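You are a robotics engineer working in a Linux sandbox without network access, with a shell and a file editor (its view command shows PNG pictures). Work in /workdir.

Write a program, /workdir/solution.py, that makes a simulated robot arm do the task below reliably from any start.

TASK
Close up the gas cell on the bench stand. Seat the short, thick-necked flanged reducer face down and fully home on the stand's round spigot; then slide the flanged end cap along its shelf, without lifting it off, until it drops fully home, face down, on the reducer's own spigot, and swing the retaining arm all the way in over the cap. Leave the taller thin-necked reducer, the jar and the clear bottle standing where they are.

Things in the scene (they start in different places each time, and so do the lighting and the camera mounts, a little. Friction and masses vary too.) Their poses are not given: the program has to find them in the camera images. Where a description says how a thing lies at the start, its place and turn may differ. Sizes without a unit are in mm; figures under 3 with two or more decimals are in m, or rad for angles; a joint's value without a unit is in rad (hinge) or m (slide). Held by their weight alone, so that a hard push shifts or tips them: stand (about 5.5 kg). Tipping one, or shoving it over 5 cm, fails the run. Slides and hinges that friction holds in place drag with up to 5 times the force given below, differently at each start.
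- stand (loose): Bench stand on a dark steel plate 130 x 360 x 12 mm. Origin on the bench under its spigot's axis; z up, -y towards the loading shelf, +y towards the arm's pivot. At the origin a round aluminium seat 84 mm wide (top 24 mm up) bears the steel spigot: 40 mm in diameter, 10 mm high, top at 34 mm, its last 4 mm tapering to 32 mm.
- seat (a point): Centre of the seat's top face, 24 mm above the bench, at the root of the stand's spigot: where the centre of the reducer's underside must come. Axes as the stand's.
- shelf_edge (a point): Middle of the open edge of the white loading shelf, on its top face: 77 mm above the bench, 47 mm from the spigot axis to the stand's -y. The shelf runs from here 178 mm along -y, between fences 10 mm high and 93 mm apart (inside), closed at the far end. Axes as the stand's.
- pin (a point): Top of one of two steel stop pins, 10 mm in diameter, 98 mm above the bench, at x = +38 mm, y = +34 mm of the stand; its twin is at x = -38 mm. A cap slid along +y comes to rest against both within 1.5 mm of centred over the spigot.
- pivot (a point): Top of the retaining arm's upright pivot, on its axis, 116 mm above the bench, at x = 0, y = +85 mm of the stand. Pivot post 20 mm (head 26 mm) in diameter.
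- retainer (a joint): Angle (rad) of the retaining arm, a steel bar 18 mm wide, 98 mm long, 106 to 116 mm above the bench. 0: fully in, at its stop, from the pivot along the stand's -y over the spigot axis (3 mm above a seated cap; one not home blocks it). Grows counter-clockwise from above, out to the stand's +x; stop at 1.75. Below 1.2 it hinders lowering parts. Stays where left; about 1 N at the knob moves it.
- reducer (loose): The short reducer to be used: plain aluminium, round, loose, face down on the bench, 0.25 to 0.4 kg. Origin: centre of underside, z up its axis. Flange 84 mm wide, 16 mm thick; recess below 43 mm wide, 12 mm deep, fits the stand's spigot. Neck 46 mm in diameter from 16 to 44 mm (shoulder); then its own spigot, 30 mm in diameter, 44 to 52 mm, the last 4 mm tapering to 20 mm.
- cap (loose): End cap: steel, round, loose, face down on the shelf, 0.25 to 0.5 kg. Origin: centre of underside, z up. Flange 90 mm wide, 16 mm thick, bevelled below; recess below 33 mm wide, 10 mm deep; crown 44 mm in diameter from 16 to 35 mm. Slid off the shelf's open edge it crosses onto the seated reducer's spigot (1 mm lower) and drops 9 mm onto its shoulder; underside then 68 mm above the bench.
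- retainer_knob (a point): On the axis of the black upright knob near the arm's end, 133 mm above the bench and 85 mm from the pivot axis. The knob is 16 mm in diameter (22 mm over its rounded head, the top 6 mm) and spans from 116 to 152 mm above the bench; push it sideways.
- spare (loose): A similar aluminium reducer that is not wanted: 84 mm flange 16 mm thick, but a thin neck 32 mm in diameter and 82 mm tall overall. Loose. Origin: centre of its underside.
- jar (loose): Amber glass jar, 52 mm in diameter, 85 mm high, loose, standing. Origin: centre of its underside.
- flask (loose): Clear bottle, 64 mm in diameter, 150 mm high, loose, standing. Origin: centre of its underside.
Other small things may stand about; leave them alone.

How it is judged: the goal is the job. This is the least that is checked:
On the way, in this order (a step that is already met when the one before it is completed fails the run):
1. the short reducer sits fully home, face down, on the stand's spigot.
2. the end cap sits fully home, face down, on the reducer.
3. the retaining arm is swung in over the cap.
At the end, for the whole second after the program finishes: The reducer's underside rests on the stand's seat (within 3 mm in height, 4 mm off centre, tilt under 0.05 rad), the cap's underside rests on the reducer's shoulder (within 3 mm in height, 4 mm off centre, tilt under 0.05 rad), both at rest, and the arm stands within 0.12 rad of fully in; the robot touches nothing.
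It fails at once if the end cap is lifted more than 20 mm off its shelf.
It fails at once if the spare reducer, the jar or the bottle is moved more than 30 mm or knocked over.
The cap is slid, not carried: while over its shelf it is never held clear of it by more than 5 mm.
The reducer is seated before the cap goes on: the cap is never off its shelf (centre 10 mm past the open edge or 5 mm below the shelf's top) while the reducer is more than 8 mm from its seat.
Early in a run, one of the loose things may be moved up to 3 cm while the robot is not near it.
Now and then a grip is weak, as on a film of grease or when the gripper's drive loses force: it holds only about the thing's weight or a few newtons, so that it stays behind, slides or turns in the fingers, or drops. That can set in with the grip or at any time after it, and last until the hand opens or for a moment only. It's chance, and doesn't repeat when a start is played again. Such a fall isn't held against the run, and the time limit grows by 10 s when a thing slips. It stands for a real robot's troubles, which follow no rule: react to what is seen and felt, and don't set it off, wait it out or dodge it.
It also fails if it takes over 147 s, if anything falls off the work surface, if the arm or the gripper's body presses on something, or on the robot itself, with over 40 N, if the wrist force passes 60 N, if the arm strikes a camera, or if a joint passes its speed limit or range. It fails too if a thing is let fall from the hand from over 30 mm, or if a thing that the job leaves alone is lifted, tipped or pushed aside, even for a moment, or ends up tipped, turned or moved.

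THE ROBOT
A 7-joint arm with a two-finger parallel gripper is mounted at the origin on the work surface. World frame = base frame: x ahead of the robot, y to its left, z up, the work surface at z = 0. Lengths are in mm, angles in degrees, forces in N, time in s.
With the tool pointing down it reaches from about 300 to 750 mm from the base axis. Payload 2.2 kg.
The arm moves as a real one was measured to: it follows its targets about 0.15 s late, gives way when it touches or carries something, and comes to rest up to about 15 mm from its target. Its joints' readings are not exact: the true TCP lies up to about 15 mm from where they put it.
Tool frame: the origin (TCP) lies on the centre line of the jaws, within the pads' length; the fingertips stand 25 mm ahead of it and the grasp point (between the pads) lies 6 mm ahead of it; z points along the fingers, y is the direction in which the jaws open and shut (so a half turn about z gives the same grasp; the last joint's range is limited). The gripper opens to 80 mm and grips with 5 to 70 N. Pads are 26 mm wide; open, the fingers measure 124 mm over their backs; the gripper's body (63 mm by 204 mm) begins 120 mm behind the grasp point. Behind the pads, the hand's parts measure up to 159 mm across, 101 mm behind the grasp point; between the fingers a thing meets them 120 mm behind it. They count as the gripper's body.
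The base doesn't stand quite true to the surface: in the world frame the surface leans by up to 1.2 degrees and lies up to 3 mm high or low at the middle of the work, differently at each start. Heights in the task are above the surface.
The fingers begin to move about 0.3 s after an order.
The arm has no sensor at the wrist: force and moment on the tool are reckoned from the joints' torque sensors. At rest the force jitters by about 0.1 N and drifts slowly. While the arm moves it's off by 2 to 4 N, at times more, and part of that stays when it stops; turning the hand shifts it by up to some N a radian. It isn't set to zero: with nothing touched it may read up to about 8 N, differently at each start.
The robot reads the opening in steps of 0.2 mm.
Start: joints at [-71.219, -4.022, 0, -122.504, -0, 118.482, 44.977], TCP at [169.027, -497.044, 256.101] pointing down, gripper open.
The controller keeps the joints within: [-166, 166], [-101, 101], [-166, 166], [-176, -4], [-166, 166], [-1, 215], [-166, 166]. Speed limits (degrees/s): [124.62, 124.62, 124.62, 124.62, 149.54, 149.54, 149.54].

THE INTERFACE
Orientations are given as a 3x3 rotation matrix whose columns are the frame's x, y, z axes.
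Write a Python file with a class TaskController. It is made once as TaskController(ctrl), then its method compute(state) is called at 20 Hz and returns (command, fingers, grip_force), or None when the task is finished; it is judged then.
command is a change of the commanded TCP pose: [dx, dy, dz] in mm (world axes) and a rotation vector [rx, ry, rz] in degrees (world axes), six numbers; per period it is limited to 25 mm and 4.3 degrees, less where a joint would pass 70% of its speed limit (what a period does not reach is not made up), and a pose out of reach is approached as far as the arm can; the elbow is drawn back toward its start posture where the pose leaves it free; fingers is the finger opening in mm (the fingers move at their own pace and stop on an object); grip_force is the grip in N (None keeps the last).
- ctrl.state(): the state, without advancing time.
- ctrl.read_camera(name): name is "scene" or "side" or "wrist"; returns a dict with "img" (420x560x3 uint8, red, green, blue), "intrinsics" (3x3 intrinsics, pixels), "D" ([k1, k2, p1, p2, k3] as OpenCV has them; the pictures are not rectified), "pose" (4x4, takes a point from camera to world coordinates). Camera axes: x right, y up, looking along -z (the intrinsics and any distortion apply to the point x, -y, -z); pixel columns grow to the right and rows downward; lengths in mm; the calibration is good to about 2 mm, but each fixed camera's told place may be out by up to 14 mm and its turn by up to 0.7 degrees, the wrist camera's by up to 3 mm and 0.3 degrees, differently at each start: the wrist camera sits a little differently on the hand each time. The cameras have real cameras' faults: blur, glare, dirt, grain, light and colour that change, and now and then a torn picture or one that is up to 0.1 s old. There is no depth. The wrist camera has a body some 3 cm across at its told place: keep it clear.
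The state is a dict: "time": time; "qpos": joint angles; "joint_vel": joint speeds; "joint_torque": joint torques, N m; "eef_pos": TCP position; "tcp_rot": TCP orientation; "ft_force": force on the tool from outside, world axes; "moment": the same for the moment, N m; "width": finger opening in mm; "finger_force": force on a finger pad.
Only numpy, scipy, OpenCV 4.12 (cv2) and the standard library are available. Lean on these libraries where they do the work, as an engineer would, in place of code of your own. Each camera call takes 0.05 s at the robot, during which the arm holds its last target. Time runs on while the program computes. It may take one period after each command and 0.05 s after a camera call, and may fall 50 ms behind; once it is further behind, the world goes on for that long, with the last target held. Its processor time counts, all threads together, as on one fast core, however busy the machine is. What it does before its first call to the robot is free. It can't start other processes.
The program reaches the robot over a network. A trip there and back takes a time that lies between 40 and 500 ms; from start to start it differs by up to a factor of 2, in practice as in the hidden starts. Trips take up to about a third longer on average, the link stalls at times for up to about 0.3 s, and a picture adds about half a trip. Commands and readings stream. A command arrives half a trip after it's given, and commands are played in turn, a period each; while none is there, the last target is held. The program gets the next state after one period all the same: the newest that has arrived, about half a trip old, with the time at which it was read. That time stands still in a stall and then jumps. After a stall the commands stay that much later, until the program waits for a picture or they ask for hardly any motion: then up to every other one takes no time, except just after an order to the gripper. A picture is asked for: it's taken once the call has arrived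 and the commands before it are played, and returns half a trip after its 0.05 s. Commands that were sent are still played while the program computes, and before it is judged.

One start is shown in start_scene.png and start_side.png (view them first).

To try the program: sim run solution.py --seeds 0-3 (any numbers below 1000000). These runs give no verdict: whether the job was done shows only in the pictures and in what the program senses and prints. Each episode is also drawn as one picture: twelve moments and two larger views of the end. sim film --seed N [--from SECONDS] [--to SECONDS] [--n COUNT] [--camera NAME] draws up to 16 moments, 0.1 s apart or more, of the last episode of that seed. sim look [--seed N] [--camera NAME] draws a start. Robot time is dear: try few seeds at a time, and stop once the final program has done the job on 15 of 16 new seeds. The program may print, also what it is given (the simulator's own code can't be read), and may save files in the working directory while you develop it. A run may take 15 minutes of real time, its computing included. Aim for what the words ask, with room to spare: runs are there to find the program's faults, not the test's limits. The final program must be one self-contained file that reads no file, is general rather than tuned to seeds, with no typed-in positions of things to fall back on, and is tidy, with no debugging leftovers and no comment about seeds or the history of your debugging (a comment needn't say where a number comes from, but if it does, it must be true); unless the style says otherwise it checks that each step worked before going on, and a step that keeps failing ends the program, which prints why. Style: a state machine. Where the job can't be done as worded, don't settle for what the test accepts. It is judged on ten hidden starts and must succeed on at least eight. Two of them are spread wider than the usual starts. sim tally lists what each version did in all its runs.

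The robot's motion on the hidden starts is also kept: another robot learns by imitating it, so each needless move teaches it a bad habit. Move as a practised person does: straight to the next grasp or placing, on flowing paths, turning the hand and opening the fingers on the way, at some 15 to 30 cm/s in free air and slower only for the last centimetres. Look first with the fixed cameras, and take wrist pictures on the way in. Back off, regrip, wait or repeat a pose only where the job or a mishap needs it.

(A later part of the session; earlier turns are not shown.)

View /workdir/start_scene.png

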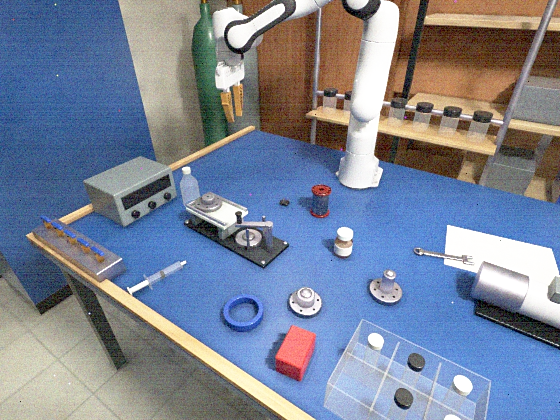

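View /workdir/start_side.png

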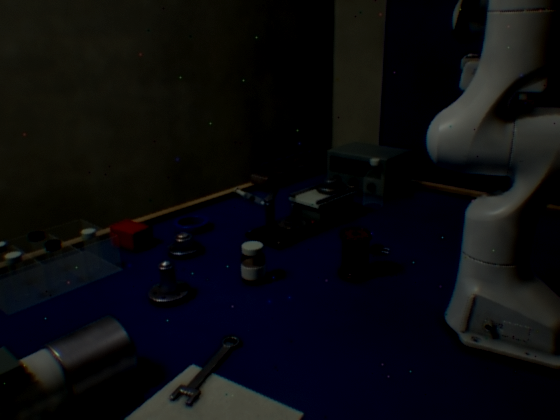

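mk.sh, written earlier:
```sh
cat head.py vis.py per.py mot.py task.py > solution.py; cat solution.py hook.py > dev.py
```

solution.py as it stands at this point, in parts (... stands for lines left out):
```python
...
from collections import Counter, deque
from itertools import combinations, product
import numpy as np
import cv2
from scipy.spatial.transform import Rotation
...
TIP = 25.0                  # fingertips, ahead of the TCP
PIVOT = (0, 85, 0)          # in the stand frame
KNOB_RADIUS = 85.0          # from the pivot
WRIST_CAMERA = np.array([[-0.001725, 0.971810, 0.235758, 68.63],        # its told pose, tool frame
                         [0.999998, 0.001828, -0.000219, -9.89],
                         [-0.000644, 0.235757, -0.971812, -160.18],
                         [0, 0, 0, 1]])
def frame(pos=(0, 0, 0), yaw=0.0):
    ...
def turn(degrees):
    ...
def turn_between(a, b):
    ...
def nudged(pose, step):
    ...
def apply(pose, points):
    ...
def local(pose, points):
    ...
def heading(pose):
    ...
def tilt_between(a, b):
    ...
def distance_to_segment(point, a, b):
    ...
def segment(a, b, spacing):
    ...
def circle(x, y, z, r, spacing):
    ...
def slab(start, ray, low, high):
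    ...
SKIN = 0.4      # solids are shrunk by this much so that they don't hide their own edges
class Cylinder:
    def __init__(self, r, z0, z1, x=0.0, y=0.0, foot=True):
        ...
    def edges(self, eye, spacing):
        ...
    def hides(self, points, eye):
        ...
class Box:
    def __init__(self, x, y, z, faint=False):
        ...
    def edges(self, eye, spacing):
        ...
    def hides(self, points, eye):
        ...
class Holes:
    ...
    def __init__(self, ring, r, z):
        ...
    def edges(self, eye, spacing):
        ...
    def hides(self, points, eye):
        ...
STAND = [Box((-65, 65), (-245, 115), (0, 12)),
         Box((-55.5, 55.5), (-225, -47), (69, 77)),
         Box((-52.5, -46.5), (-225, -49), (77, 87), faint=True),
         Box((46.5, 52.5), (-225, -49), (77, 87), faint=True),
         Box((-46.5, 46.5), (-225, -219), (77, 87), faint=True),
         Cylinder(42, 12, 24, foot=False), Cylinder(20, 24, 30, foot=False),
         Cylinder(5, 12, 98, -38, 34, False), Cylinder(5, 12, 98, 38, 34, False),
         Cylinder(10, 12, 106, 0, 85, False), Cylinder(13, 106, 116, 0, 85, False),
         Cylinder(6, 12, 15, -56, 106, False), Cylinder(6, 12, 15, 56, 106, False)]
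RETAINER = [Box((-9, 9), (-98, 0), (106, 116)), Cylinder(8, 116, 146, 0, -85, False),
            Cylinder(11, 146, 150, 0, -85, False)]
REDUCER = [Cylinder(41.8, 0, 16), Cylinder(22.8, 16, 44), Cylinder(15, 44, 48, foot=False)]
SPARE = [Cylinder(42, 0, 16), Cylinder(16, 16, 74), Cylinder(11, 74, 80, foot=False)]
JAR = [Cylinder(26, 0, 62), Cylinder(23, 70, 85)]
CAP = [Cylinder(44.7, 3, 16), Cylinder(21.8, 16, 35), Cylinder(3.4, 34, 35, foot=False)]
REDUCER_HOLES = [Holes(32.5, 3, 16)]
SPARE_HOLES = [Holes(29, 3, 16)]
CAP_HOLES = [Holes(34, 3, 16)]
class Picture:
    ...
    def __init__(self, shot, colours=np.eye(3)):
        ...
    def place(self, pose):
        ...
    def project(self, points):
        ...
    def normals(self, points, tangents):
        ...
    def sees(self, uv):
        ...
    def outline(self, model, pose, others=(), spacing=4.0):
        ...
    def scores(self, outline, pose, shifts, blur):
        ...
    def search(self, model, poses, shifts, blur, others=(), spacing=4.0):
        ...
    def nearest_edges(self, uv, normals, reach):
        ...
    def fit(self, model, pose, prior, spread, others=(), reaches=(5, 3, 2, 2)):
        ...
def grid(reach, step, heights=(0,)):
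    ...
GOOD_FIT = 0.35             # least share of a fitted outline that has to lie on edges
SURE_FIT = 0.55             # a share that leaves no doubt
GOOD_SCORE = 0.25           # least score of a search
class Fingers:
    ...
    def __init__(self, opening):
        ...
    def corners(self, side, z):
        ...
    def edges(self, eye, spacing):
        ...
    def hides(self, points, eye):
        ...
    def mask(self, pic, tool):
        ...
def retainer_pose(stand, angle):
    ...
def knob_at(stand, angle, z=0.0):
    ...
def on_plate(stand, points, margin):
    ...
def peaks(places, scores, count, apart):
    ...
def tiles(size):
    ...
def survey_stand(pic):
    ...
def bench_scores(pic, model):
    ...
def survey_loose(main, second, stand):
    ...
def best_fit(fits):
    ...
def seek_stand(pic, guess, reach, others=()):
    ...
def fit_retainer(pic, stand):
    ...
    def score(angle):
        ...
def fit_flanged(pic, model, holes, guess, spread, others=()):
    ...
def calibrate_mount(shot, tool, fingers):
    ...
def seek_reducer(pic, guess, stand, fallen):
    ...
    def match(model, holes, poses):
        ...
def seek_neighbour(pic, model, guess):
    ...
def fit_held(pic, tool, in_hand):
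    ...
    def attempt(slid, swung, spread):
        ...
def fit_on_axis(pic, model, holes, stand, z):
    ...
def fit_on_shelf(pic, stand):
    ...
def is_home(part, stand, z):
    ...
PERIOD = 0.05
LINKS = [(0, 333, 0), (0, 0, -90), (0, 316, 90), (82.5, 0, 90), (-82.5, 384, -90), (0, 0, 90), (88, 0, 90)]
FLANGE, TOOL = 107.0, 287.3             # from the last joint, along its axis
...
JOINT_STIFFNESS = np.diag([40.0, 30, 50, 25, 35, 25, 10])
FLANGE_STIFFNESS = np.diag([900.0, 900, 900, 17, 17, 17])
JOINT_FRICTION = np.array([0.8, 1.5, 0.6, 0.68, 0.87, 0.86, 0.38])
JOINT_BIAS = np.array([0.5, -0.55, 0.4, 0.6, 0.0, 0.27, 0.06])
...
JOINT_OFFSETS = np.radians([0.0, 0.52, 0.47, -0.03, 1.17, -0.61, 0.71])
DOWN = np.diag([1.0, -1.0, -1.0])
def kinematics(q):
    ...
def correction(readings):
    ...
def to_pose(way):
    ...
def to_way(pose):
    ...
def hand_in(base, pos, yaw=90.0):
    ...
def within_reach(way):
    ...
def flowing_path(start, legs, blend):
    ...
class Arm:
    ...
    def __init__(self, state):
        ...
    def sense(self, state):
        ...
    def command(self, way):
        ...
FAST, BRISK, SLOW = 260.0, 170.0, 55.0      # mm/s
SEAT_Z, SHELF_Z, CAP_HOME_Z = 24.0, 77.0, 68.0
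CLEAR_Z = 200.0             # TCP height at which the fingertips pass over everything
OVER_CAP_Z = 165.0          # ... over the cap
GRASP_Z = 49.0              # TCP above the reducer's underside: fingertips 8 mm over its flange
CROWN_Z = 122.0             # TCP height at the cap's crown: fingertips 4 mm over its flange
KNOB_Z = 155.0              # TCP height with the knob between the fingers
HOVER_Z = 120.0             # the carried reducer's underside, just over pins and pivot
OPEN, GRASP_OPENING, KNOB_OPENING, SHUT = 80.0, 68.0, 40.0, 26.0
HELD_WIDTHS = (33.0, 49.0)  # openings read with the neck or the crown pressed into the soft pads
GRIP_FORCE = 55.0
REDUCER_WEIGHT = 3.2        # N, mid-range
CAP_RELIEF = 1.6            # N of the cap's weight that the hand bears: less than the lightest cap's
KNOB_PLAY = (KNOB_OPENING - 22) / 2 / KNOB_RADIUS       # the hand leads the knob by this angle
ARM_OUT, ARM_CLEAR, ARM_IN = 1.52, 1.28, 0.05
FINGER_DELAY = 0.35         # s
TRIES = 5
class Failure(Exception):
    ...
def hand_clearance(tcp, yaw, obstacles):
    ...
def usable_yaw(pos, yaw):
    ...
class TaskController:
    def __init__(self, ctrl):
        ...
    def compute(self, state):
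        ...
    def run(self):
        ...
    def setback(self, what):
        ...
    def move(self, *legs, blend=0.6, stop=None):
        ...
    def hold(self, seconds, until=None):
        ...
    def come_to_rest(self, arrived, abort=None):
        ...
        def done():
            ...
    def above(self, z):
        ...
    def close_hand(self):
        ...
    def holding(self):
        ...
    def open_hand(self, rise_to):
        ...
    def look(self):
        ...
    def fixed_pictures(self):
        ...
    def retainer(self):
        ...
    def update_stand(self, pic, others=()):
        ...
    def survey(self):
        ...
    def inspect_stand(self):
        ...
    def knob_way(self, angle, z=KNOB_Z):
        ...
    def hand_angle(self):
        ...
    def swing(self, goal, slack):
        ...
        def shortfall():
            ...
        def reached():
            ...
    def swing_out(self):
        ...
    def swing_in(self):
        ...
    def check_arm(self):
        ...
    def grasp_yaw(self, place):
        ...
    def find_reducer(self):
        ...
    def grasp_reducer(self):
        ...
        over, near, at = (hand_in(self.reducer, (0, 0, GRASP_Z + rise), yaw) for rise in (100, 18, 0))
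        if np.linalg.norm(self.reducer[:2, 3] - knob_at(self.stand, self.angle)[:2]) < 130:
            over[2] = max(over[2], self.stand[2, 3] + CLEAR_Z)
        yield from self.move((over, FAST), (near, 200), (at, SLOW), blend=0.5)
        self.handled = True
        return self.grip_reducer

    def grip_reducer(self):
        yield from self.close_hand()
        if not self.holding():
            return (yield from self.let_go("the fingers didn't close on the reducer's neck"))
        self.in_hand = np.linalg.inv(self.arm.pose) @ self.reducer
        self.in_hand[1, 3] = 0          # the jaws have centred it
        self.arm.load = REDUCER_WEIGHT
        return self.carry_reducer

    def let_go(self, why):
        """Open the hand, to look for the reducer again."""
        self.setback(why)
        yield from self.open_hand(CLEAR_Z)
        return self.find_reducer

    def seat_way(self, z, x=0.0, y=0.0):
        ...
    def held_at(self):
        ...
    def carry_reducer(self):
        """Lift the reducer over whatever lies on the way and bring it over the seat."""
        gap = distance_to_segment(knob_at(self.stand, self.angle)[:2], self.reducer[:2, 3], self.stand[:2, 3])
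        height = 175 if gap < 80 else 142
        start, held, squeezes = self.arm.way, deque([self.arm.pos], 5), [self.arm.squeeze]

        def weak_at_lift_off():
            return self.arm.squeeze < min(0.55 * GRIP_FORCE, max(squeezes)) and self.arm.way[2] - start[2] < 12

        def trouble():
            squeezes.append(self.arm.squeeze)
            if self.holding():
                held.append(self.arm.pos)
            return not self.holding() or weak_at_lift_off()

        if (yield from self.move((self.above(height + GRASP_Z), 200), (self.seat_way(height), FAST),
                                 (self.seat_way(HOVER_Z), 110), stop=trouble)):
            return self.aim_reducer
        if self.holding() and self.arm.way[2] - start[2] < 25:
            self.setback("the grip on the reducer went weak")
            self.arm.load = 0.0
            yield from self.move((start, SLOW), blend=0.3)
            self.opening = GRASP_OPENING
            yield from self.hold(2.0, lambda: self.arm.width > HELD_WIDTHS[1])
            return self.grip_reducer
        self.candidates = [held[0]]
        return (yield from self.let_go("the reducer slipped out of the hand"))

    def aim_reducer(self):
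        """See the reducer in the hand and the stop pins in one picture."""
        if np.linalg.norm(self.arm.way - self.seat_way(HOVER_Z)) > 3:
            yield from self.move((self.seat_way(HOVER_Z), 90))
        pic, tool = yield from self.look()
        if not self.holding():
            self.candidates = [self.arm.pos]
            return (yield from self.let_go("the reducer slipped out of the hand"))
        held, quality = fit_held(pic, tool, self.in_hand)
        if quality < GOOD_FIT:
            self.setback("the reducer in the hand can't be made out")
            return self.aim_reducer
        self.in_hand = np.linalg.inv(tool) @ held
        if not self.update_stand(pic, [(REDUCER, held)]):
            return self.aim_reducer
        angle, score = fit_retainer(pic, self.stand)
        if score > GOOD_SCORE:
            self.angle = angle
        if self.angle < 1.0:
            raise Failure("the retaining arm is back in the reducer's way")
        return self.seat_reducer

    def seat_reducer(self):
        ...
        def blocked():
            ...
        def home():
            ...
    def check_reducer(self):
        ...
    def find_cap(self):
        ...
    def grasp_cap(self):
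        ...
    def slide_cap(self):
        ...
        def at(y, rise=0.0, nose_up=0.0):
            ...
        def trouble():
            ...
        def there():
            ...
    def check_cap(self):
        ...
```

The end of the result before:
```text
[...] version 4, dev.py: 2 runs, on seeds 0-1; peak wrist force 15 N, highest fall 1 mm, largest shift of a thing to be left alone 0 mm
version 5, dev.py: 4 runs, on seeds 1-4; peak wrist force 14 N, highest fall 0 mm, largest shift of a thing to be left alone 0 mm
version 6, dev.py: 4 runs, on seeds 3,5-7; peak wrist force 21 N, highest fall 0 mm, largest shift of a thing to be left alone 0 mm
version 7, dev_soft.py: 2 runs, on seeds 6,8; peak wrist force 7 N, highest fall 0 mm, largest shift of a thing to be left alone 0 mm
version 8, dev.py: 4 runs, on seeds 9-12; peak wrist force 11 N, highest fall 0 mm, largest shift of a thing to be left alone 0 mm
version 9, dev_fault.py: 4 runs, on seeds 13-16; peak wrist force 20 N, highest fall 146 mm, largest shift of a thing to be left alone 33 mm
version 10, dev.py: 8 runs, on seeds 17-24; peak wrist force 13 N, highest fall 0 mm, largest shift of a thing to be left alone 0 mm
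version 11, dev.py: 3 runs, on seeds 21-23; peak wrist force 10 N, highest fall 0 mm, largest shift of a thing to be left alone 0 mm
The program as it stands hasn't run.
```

```bash
cd /workdir && python3 - <<'E'
s=open('task.py').read()
s=s.replace('''    def grip_reducer(self):
''','''    def grip_reducer(self):
        """Close the fingers on the neck."""
''')
old=s[s.index("        if self.holding() and self.arm.way[2] - start[2] < 25:"):s.index("    def aim_reducer")]
new='''        if not self.holding():
            self.candidates = [held[0]]
            return (yield from self.let_go("the reducer slipped out of the hand"))
        self.setback("the grip on the reducer went weak")
        if self.arm.way[2] - start[2] > 28:
            return self.carry_reducer
        self.arm.load = 0.0             # still low: set it back and take a fresh grip
        yield from self.move((start, SLOW), blend=0.3)
        self.opening = GRASP_OPENING
        yield from self.hold(2.0, lambda: self.arm.width > HELD_WIDTHS[1])
        return self.grip_reducer

'''
s=s.replace(old,new)
open('task.py','w').write(s)
E
sh mk.sh; python3 -m pyflakes solution.py 2>&1 | head; python3 - <<'E'
import re,collections
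s=open('/workdir/solution.py').read()
c=collections.Counter(re.findall(r'[A-Za-z_]\w*',s))
import ast
t=ast.parse(s)
for n in ast.walk(t):
    if isinstance(n,(ast.FunctionDef,ast.ClassDef)) and c[n.name]<2: print(n.name)
    if isinstance(n,ast.Name) and isinstance(n.ctx,ast.Store) and c[n.id]<2: print(n.id)
E
time sim run solution.py --seeds 100-103
```

```text
compute
seed 100: ran (34.89 s, 0.8 s of it while the program computed)
  peaks (forces smoothed over 0.04 s; joint_speed as a share of its limit): {'wrist_N': 7.73, 'joint_speed': 0.41}
  printed:
    Done: the reducer is seated, the cap is home and the retaining arm is in.
seed 101: ran (36.96 s, 0.93 s of it while the program computed)
  peaks (forces smoothed over 0.04 s; joint_speed as a share of its limit): {'wrist_N': 8.46, 'joint_speed': 0.54}
  printed:
    Done: the reducer is seated, the cap is home and the retaining arm is in.
seed 102: ran (40.83 s, 0.97 s of it while the program computed)
  peaks (forces smoothed over 0.04 s; joint_speed as a share of its limit): {'wrist_N': 7.99, 'joint_speed': 0.51}
  printed:
    Trying again: the grip on the reducer went weak.
    Done: the reducer is seated, the cap is home and the retaining arm is in.
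seed 103: ran (44.71 s, 1.22 s of it while the program computed)
  peaks (forces smoothed over 0.04 s; joint_speed as a share of its limit): {'wrist_N': 6.31, 'joint_speed': 0.51}
  printed:
    Trying again: the reducer slipped out of the hand.
    Done: the reducer is seated, the cap is home and the retaining arm is in.
seed 100 drawn, picture: /workdir/pics/film_57_100.png
seed 101 drawn, picture: /workdir/pics/film_57_101.png
seed 102 drawn, picture: /workdir/pics/film_57_102.png
seed 103 drawn, picture: /workdir/pics/film_57_103.png
4 run

real	1m51.236s
user	0m0.035s
sys	0m0.009s
```

View /workdir/pics/film_57_103.png

```bash
cd /workdir && sim run solution.py --seeds 104-107
```

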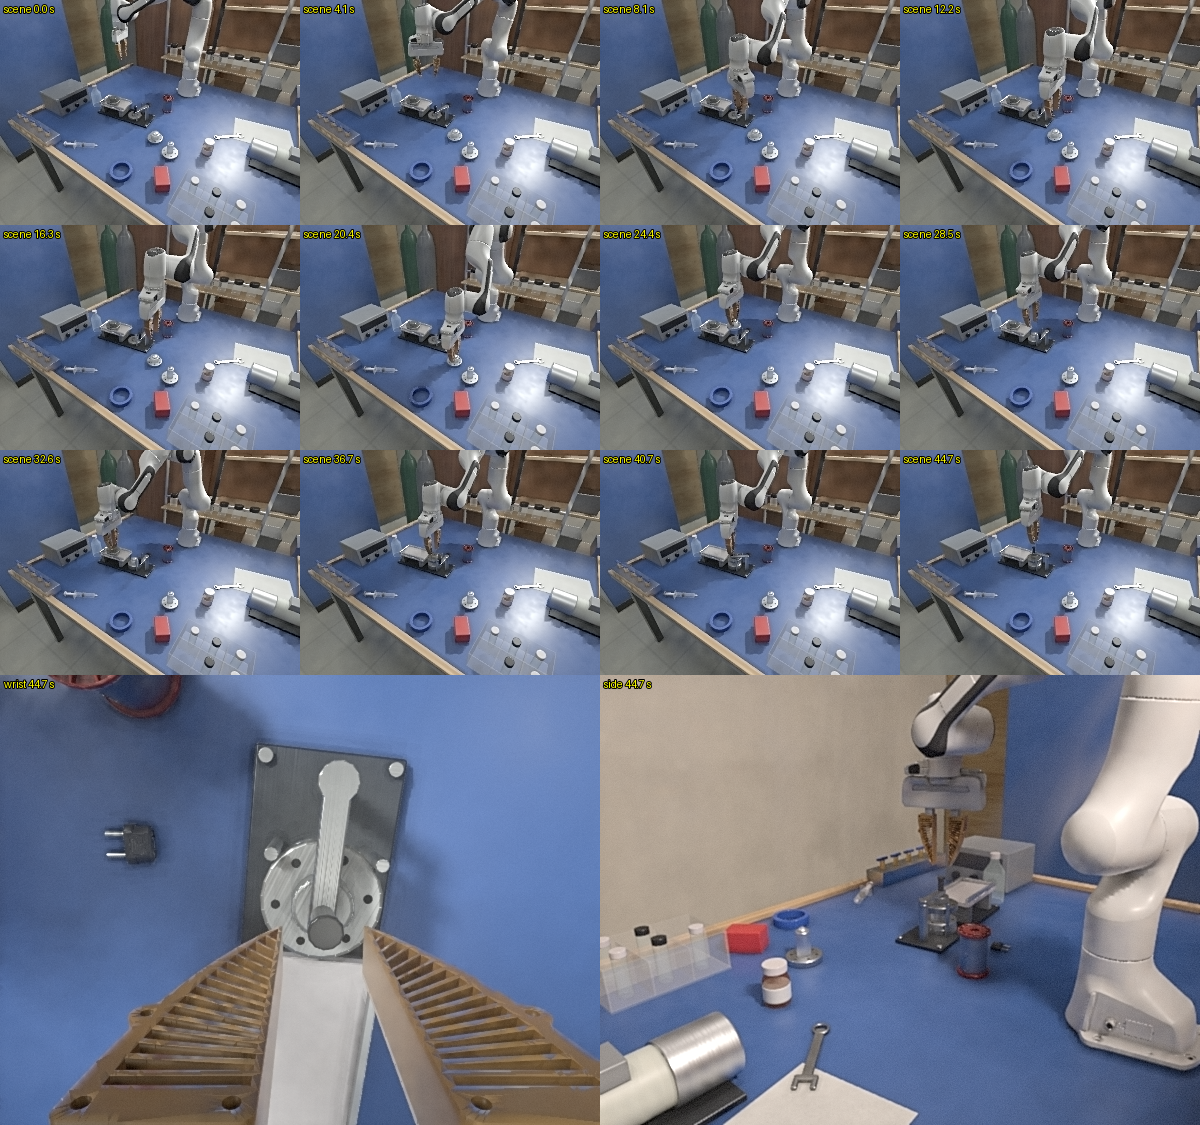

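```text
seed 104: ran (39.39 s, 0.92 s of it while the program computed)
  peaks (forces smoothed over 0.04 s; joint_speed as a share of its limit): {'wrist_N': 7.45, 'joint_speed': 0.56}
  printed:
    Done: the reducer is seated, the cap is home and the retaining arm is in.
seed 105: ran (47.56 s, 0.86 s of it while the program computed)
  peaks (forces smoothed over 0.04 s; joint_speed as a share of its limit): {'wrist_N': 11.03, 'joint_speed': 0.57}
  printed:
    Trying again: the cap slipped out of the hand.
    Done: the reducer is seated, the cap is home and the retaining arm is in.
seed 106: ran (37.91 s, 0.86 s of it while the program computed)
  peaks (forces smoothed over 0.04 s; joint_speed as a share of its limit): {'wrist_N': 7.02, 'joint_speed': 0.38}
  printed:
    Done: the reducer is seated, the cap is home and the retaining arm is in.
seed 107: ran (36.4 s, 0.62 s of it while the program computed)
  peaks (forces smoothed over 0.04 s; joint_speed as a share of its limit): {'wrist_N': 8.0, 'joint_speed': 0.54}
  printed:
    Done: the reducer is seated, the cap is home and the retaining arm is in.
seed 104 drawn, picture: /workdir/pics/film_61_104.png
seed 105 drawn, picture: /workdir/pics/film_61_105.png
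seed 106 drawn, picture: /workdir/pics/film_61_106.png
seed 107 drawn, picture: /workdir/pics/film_61_107.png
4 run
```

```bash
cd /workdir && sim film --seed 103 --from 8 --to 21 --n 16 --camera side; sim run solution.py --seeds 108-111
```

```text
picture: /workdir/pics/part_1_103.png
seed 108: ran (40.6 s, 0.86 s of it while the program computed)
  peaks (forces smoothed over 0.04 s; joint_speed as a share of its limit): {'wrist_N': 7.92, 'joint_speed': 0.54}
  printed:
    Done: the reducer is seated, the cap is home and the retaining arm is in.
seed 109: ran (41.24 s, 0.89 s of it while the program computed)
  peaks (forces smoothed over 0.04 s; joint_speed as a share of its limit): {'wrist_N': 9.49, 'joint_speed': 0.39}
  printed:
    Done: the reducer is seated, the cap is home and the retaining arm is in.
seed 110: ran (42.02 s, 0.97 s of it while the program computed)
  peaks (forces smoothed over 0.04 s; joint_speed as a share of its limit): {'wrist_N': 7.27, 'joint_speed': 0.51}
  printed:
    Done: the reducer is seated, the cap is home and the retaining arm is in.
seed 111: ran (38.99 s, 0.84 s of it while the program computed)
  peaks (forces smoothed over 0.04 s; joint_speed as a share of its limit): {'wrist_N': 8.4, 'joint_speed': 0.58}
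  printed:
    Done: the reducer is seated, the cap is home and the retaining arm is in.
seed 108 drawn, picture: /workdir/pics/film_65_108.png
seed 109 drawn, picture: /workdir/pics/film_65_109.png
seed 110 drawn, picture: /workdir/pics/film_65_110.png
seed 111 drawn, picture: /workdir/pics/film_65_111.png
4 run
```

View /workdir/pics/part_1_103.png

```bash
cd /workdir && sim run solution.py --seeds 112-115; sim tally | tail -3
```

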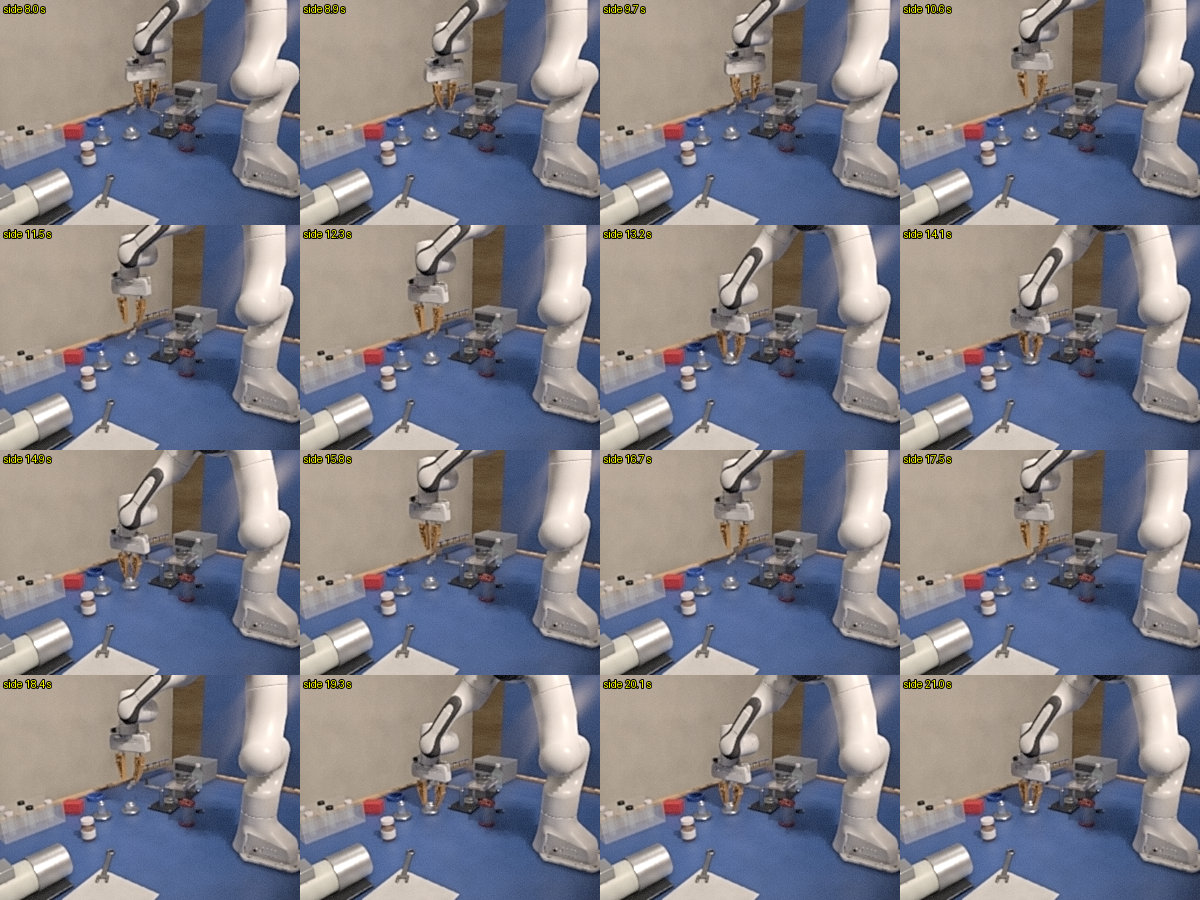

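```text
seed 112: ran (39.17 s, 0.79 s of it while the program computed)
  peaks (forces smoothed over 0.04 s; joint_speed as a share of its limit): {'wrist_N': 9.19, 'joint_speed': 0.51}
  printed:
    Done: the reducer is seated, the cap is home and the retaining arm is in.
seed 113: ran (41.19 s, 0.77 s of it while the program computed)
  peaks (forces smoothed over 0.04 s; joint_speed as a share of its limit): {'wrist_N': 10.16, 'joint_speed': 0.56}
  printed:
    Done: the reducer is seated, the cap is home and the retaining arm is in.
seed 114: ran (39.8 s, 0.91 s of it while the program computed)
  peaks (forces smoothed over 0.04 s; joint_speed as a share of its limit): {'wrist_N': 8.49, 'joint_speed': 0.54}
  printed:
    Done: the reducer is seated, the cap is home and the retaining arm is in.
seed 115: ran (38.38 s, 0.76 s of it while the program computed)
  peaks (forces smoothed over 0.04 s; joint_speed as a share of its limit): {'wrist_N': 9.74, 'joint_speed': 0.59}
  printed:
    Done: the reducer is seated, the cap is home and the retaining arm is in.
seed 112 drawn, picture: /workdir/pics/film_69_112.png
seed 113 drawn, picture: /workdir/pics/film_69_113.png
seed 114 drawn, picture: /workdir/pics/film_69_114.png
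seed 115 drawn, picture: /workdir/pics/film_69_115.png
4 run
version 10, dev.py: 8 runs, on seeds 17-24; peak wrist force 13 N, highest fall 0 mm, largest shift of a thing to be left alone 0 mm
version 11, dev.py: 3 runs, on seeds 21-23; peak wrist force 10 N, highest fall 0 mm, largest shift of a thing to be left alone 0 mm
version 12, solution.py as it stands: 16 runs, on seeds 100-115; peak wrist force 11 N, highest fall 0 mm, largest shift of a thing to be left alone 0 mm
```

```bash
cd /workdir && python3 - <<'E'
import cv2,glob,numpy as np
W=[];S=[]
for s in range(100,116):
    im=cv2.imread(glob.glob(f'pics/film_*_{s}.png')[0])
    w=im[715:1015,170:470].copy(); cv2.putText(w,str(s),(5,20),0,.7,(0,255,255),2); W.append(w)
    w=cv2.resize(im[775:1075,650:1150],(450,270)); cv2.putText(w,str(s),(5,20),0,.7,(0,255,255),2); S.append(w)
g=lambda L:np.vstack([np.hstack(L[i:i+4]) for i in range(0,16,4)])
cv2.imwrite('endw.png',g(W));cv2.imwrite('ends.png',g(S))
E
sim film --seed 105 --from 26 --to 42 --n 16 --camera wrist
```

View /workdir/endw.png

View /workdir/ends.png

```text
picture: /workdir/pics/part_2_105.png
```

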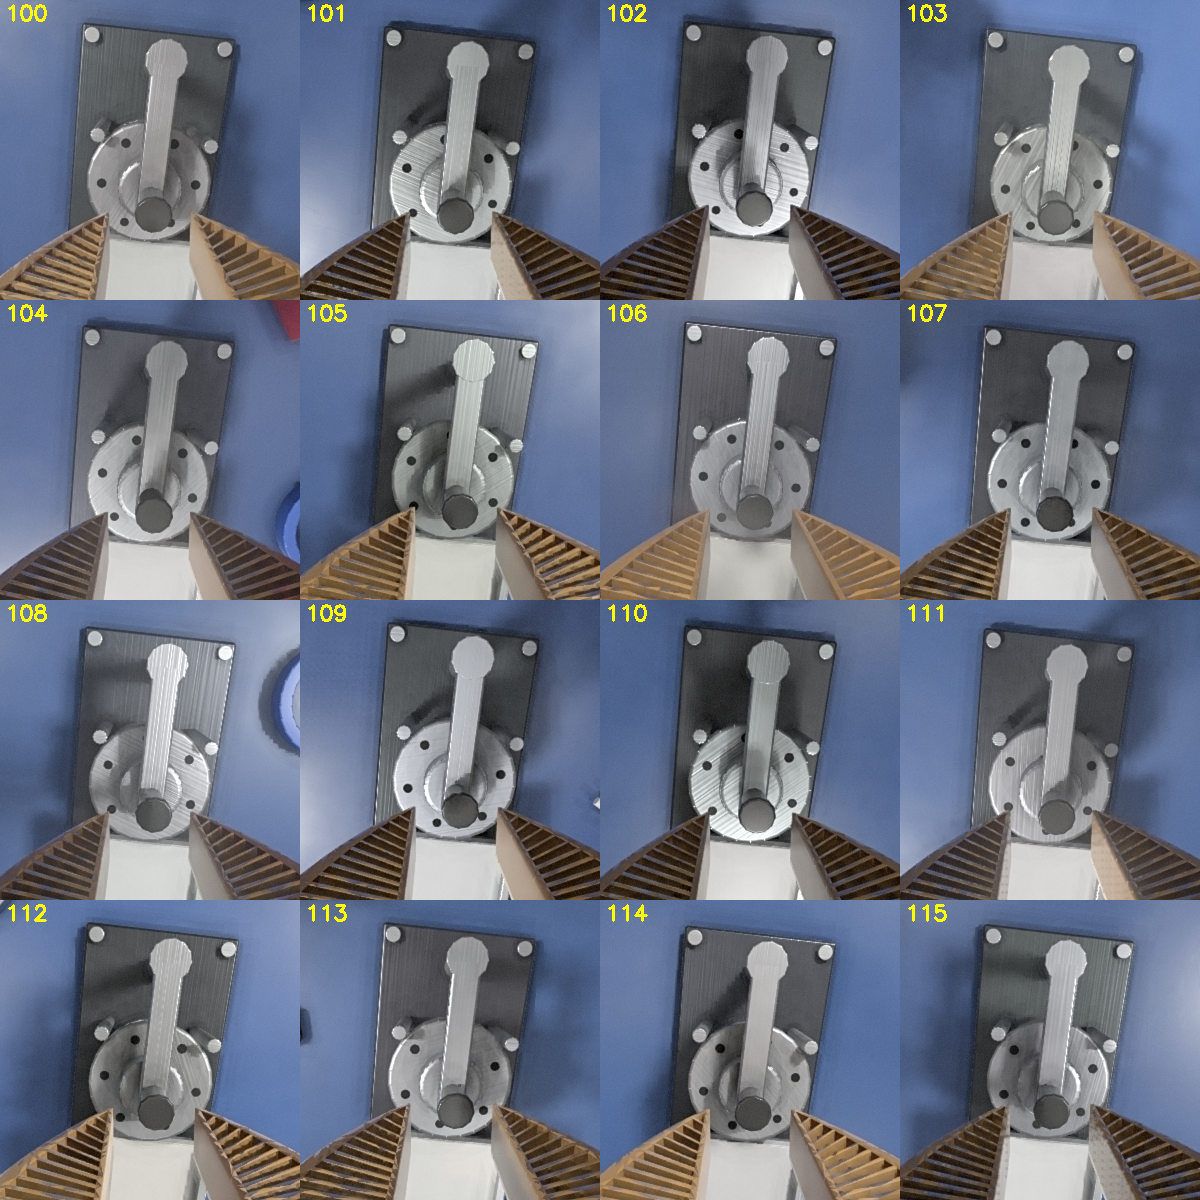

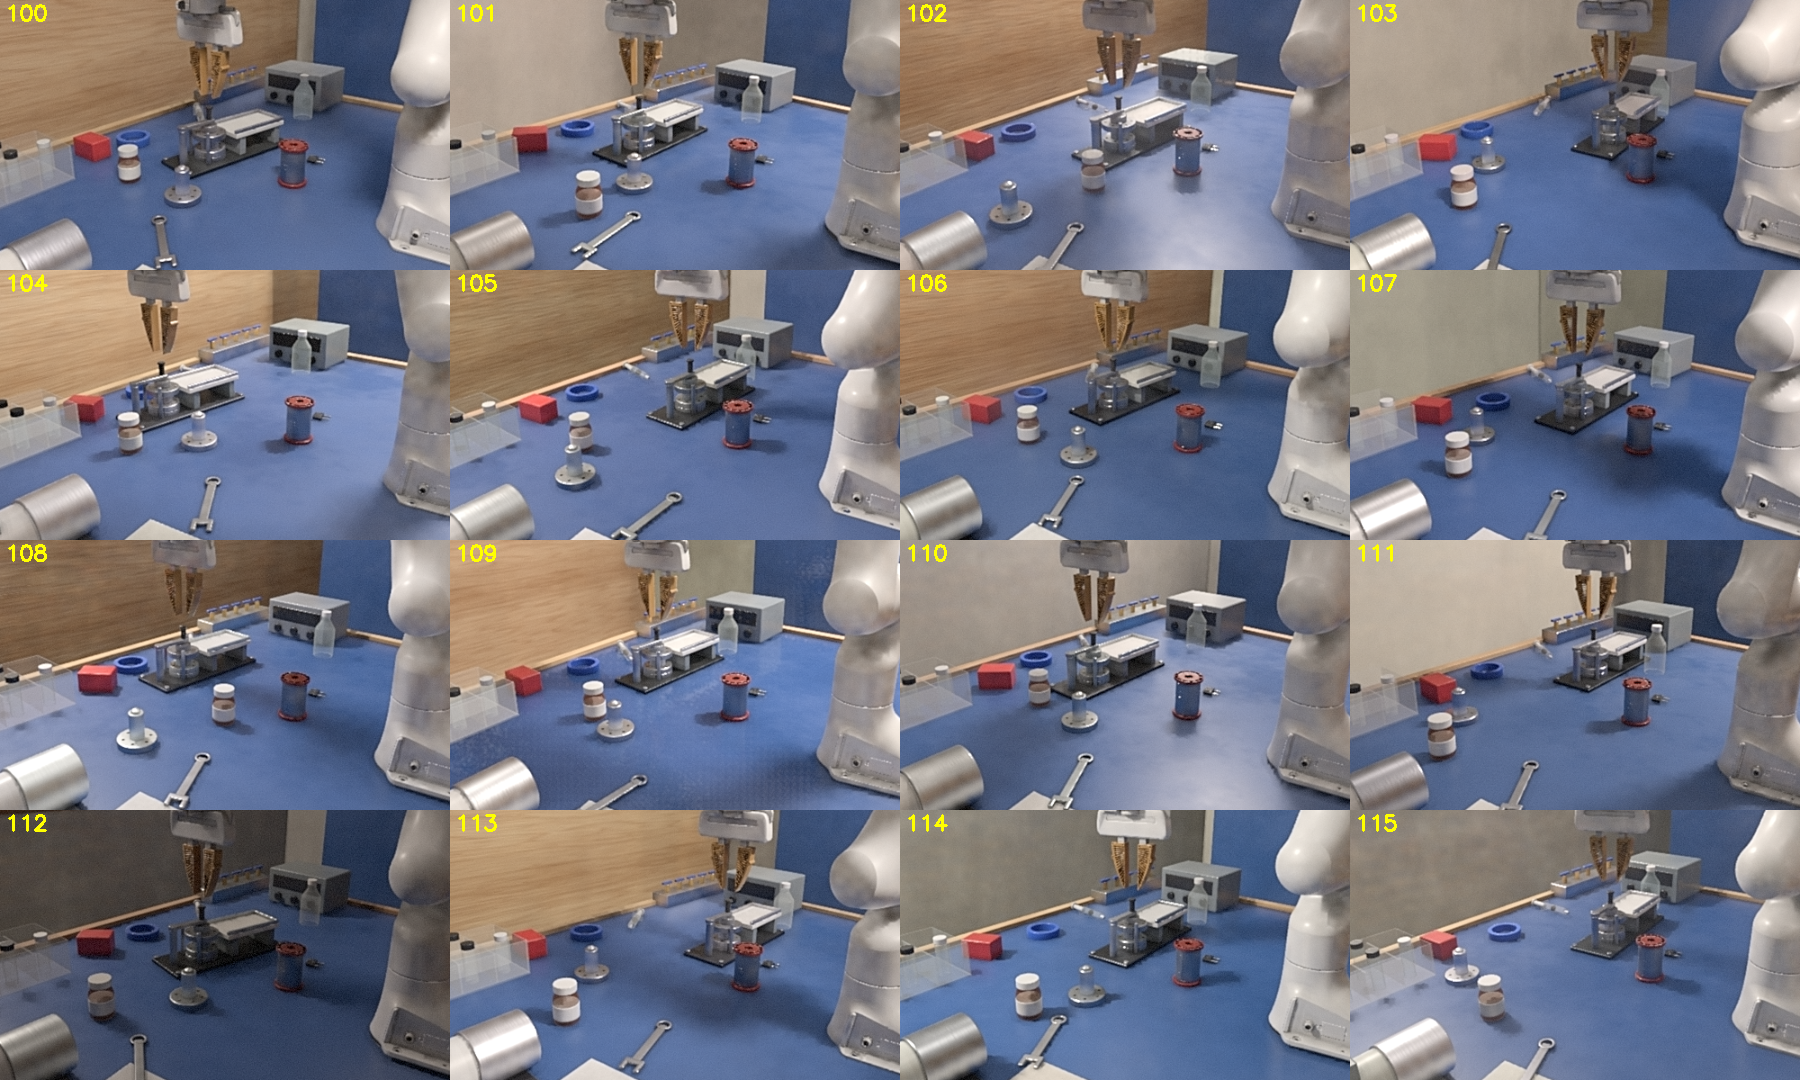

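View /workdir/pics/part_2_105.png

```bash
cd /workdir && grep -nE "open\(|pickle|seed|debug|^import|^from|print\(" solution.py; sim tally | tail -1
```

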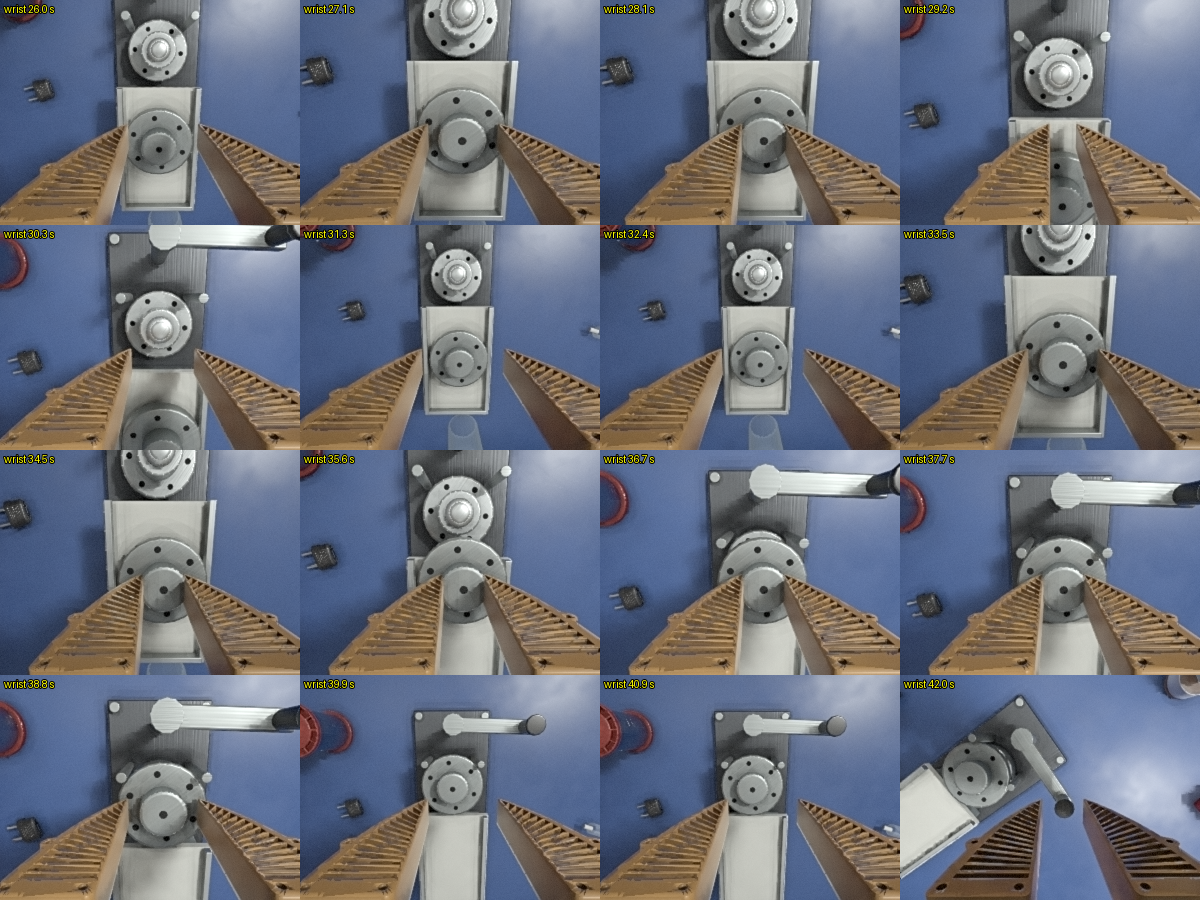

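```text
8:from collections import Counter, deque
9:from itertools import combinations, product
11:import numpy as np
12:import cv2
13:from scipy.spatial.transform import Rotation
705:            print("Done: the reducer is seated, the cap is home and the retaining arm is in.")
707:            print(f"Stopped in {state.__name__}: {reason}.")
714:        print(f"Trying again: {what}.")
version 12, solution.py as it stands: 16 runs, on seeds 100-115; peak wrist force 11 N, highest fall 0 mm, largest shift of a thing to be left alone 0 mm
```

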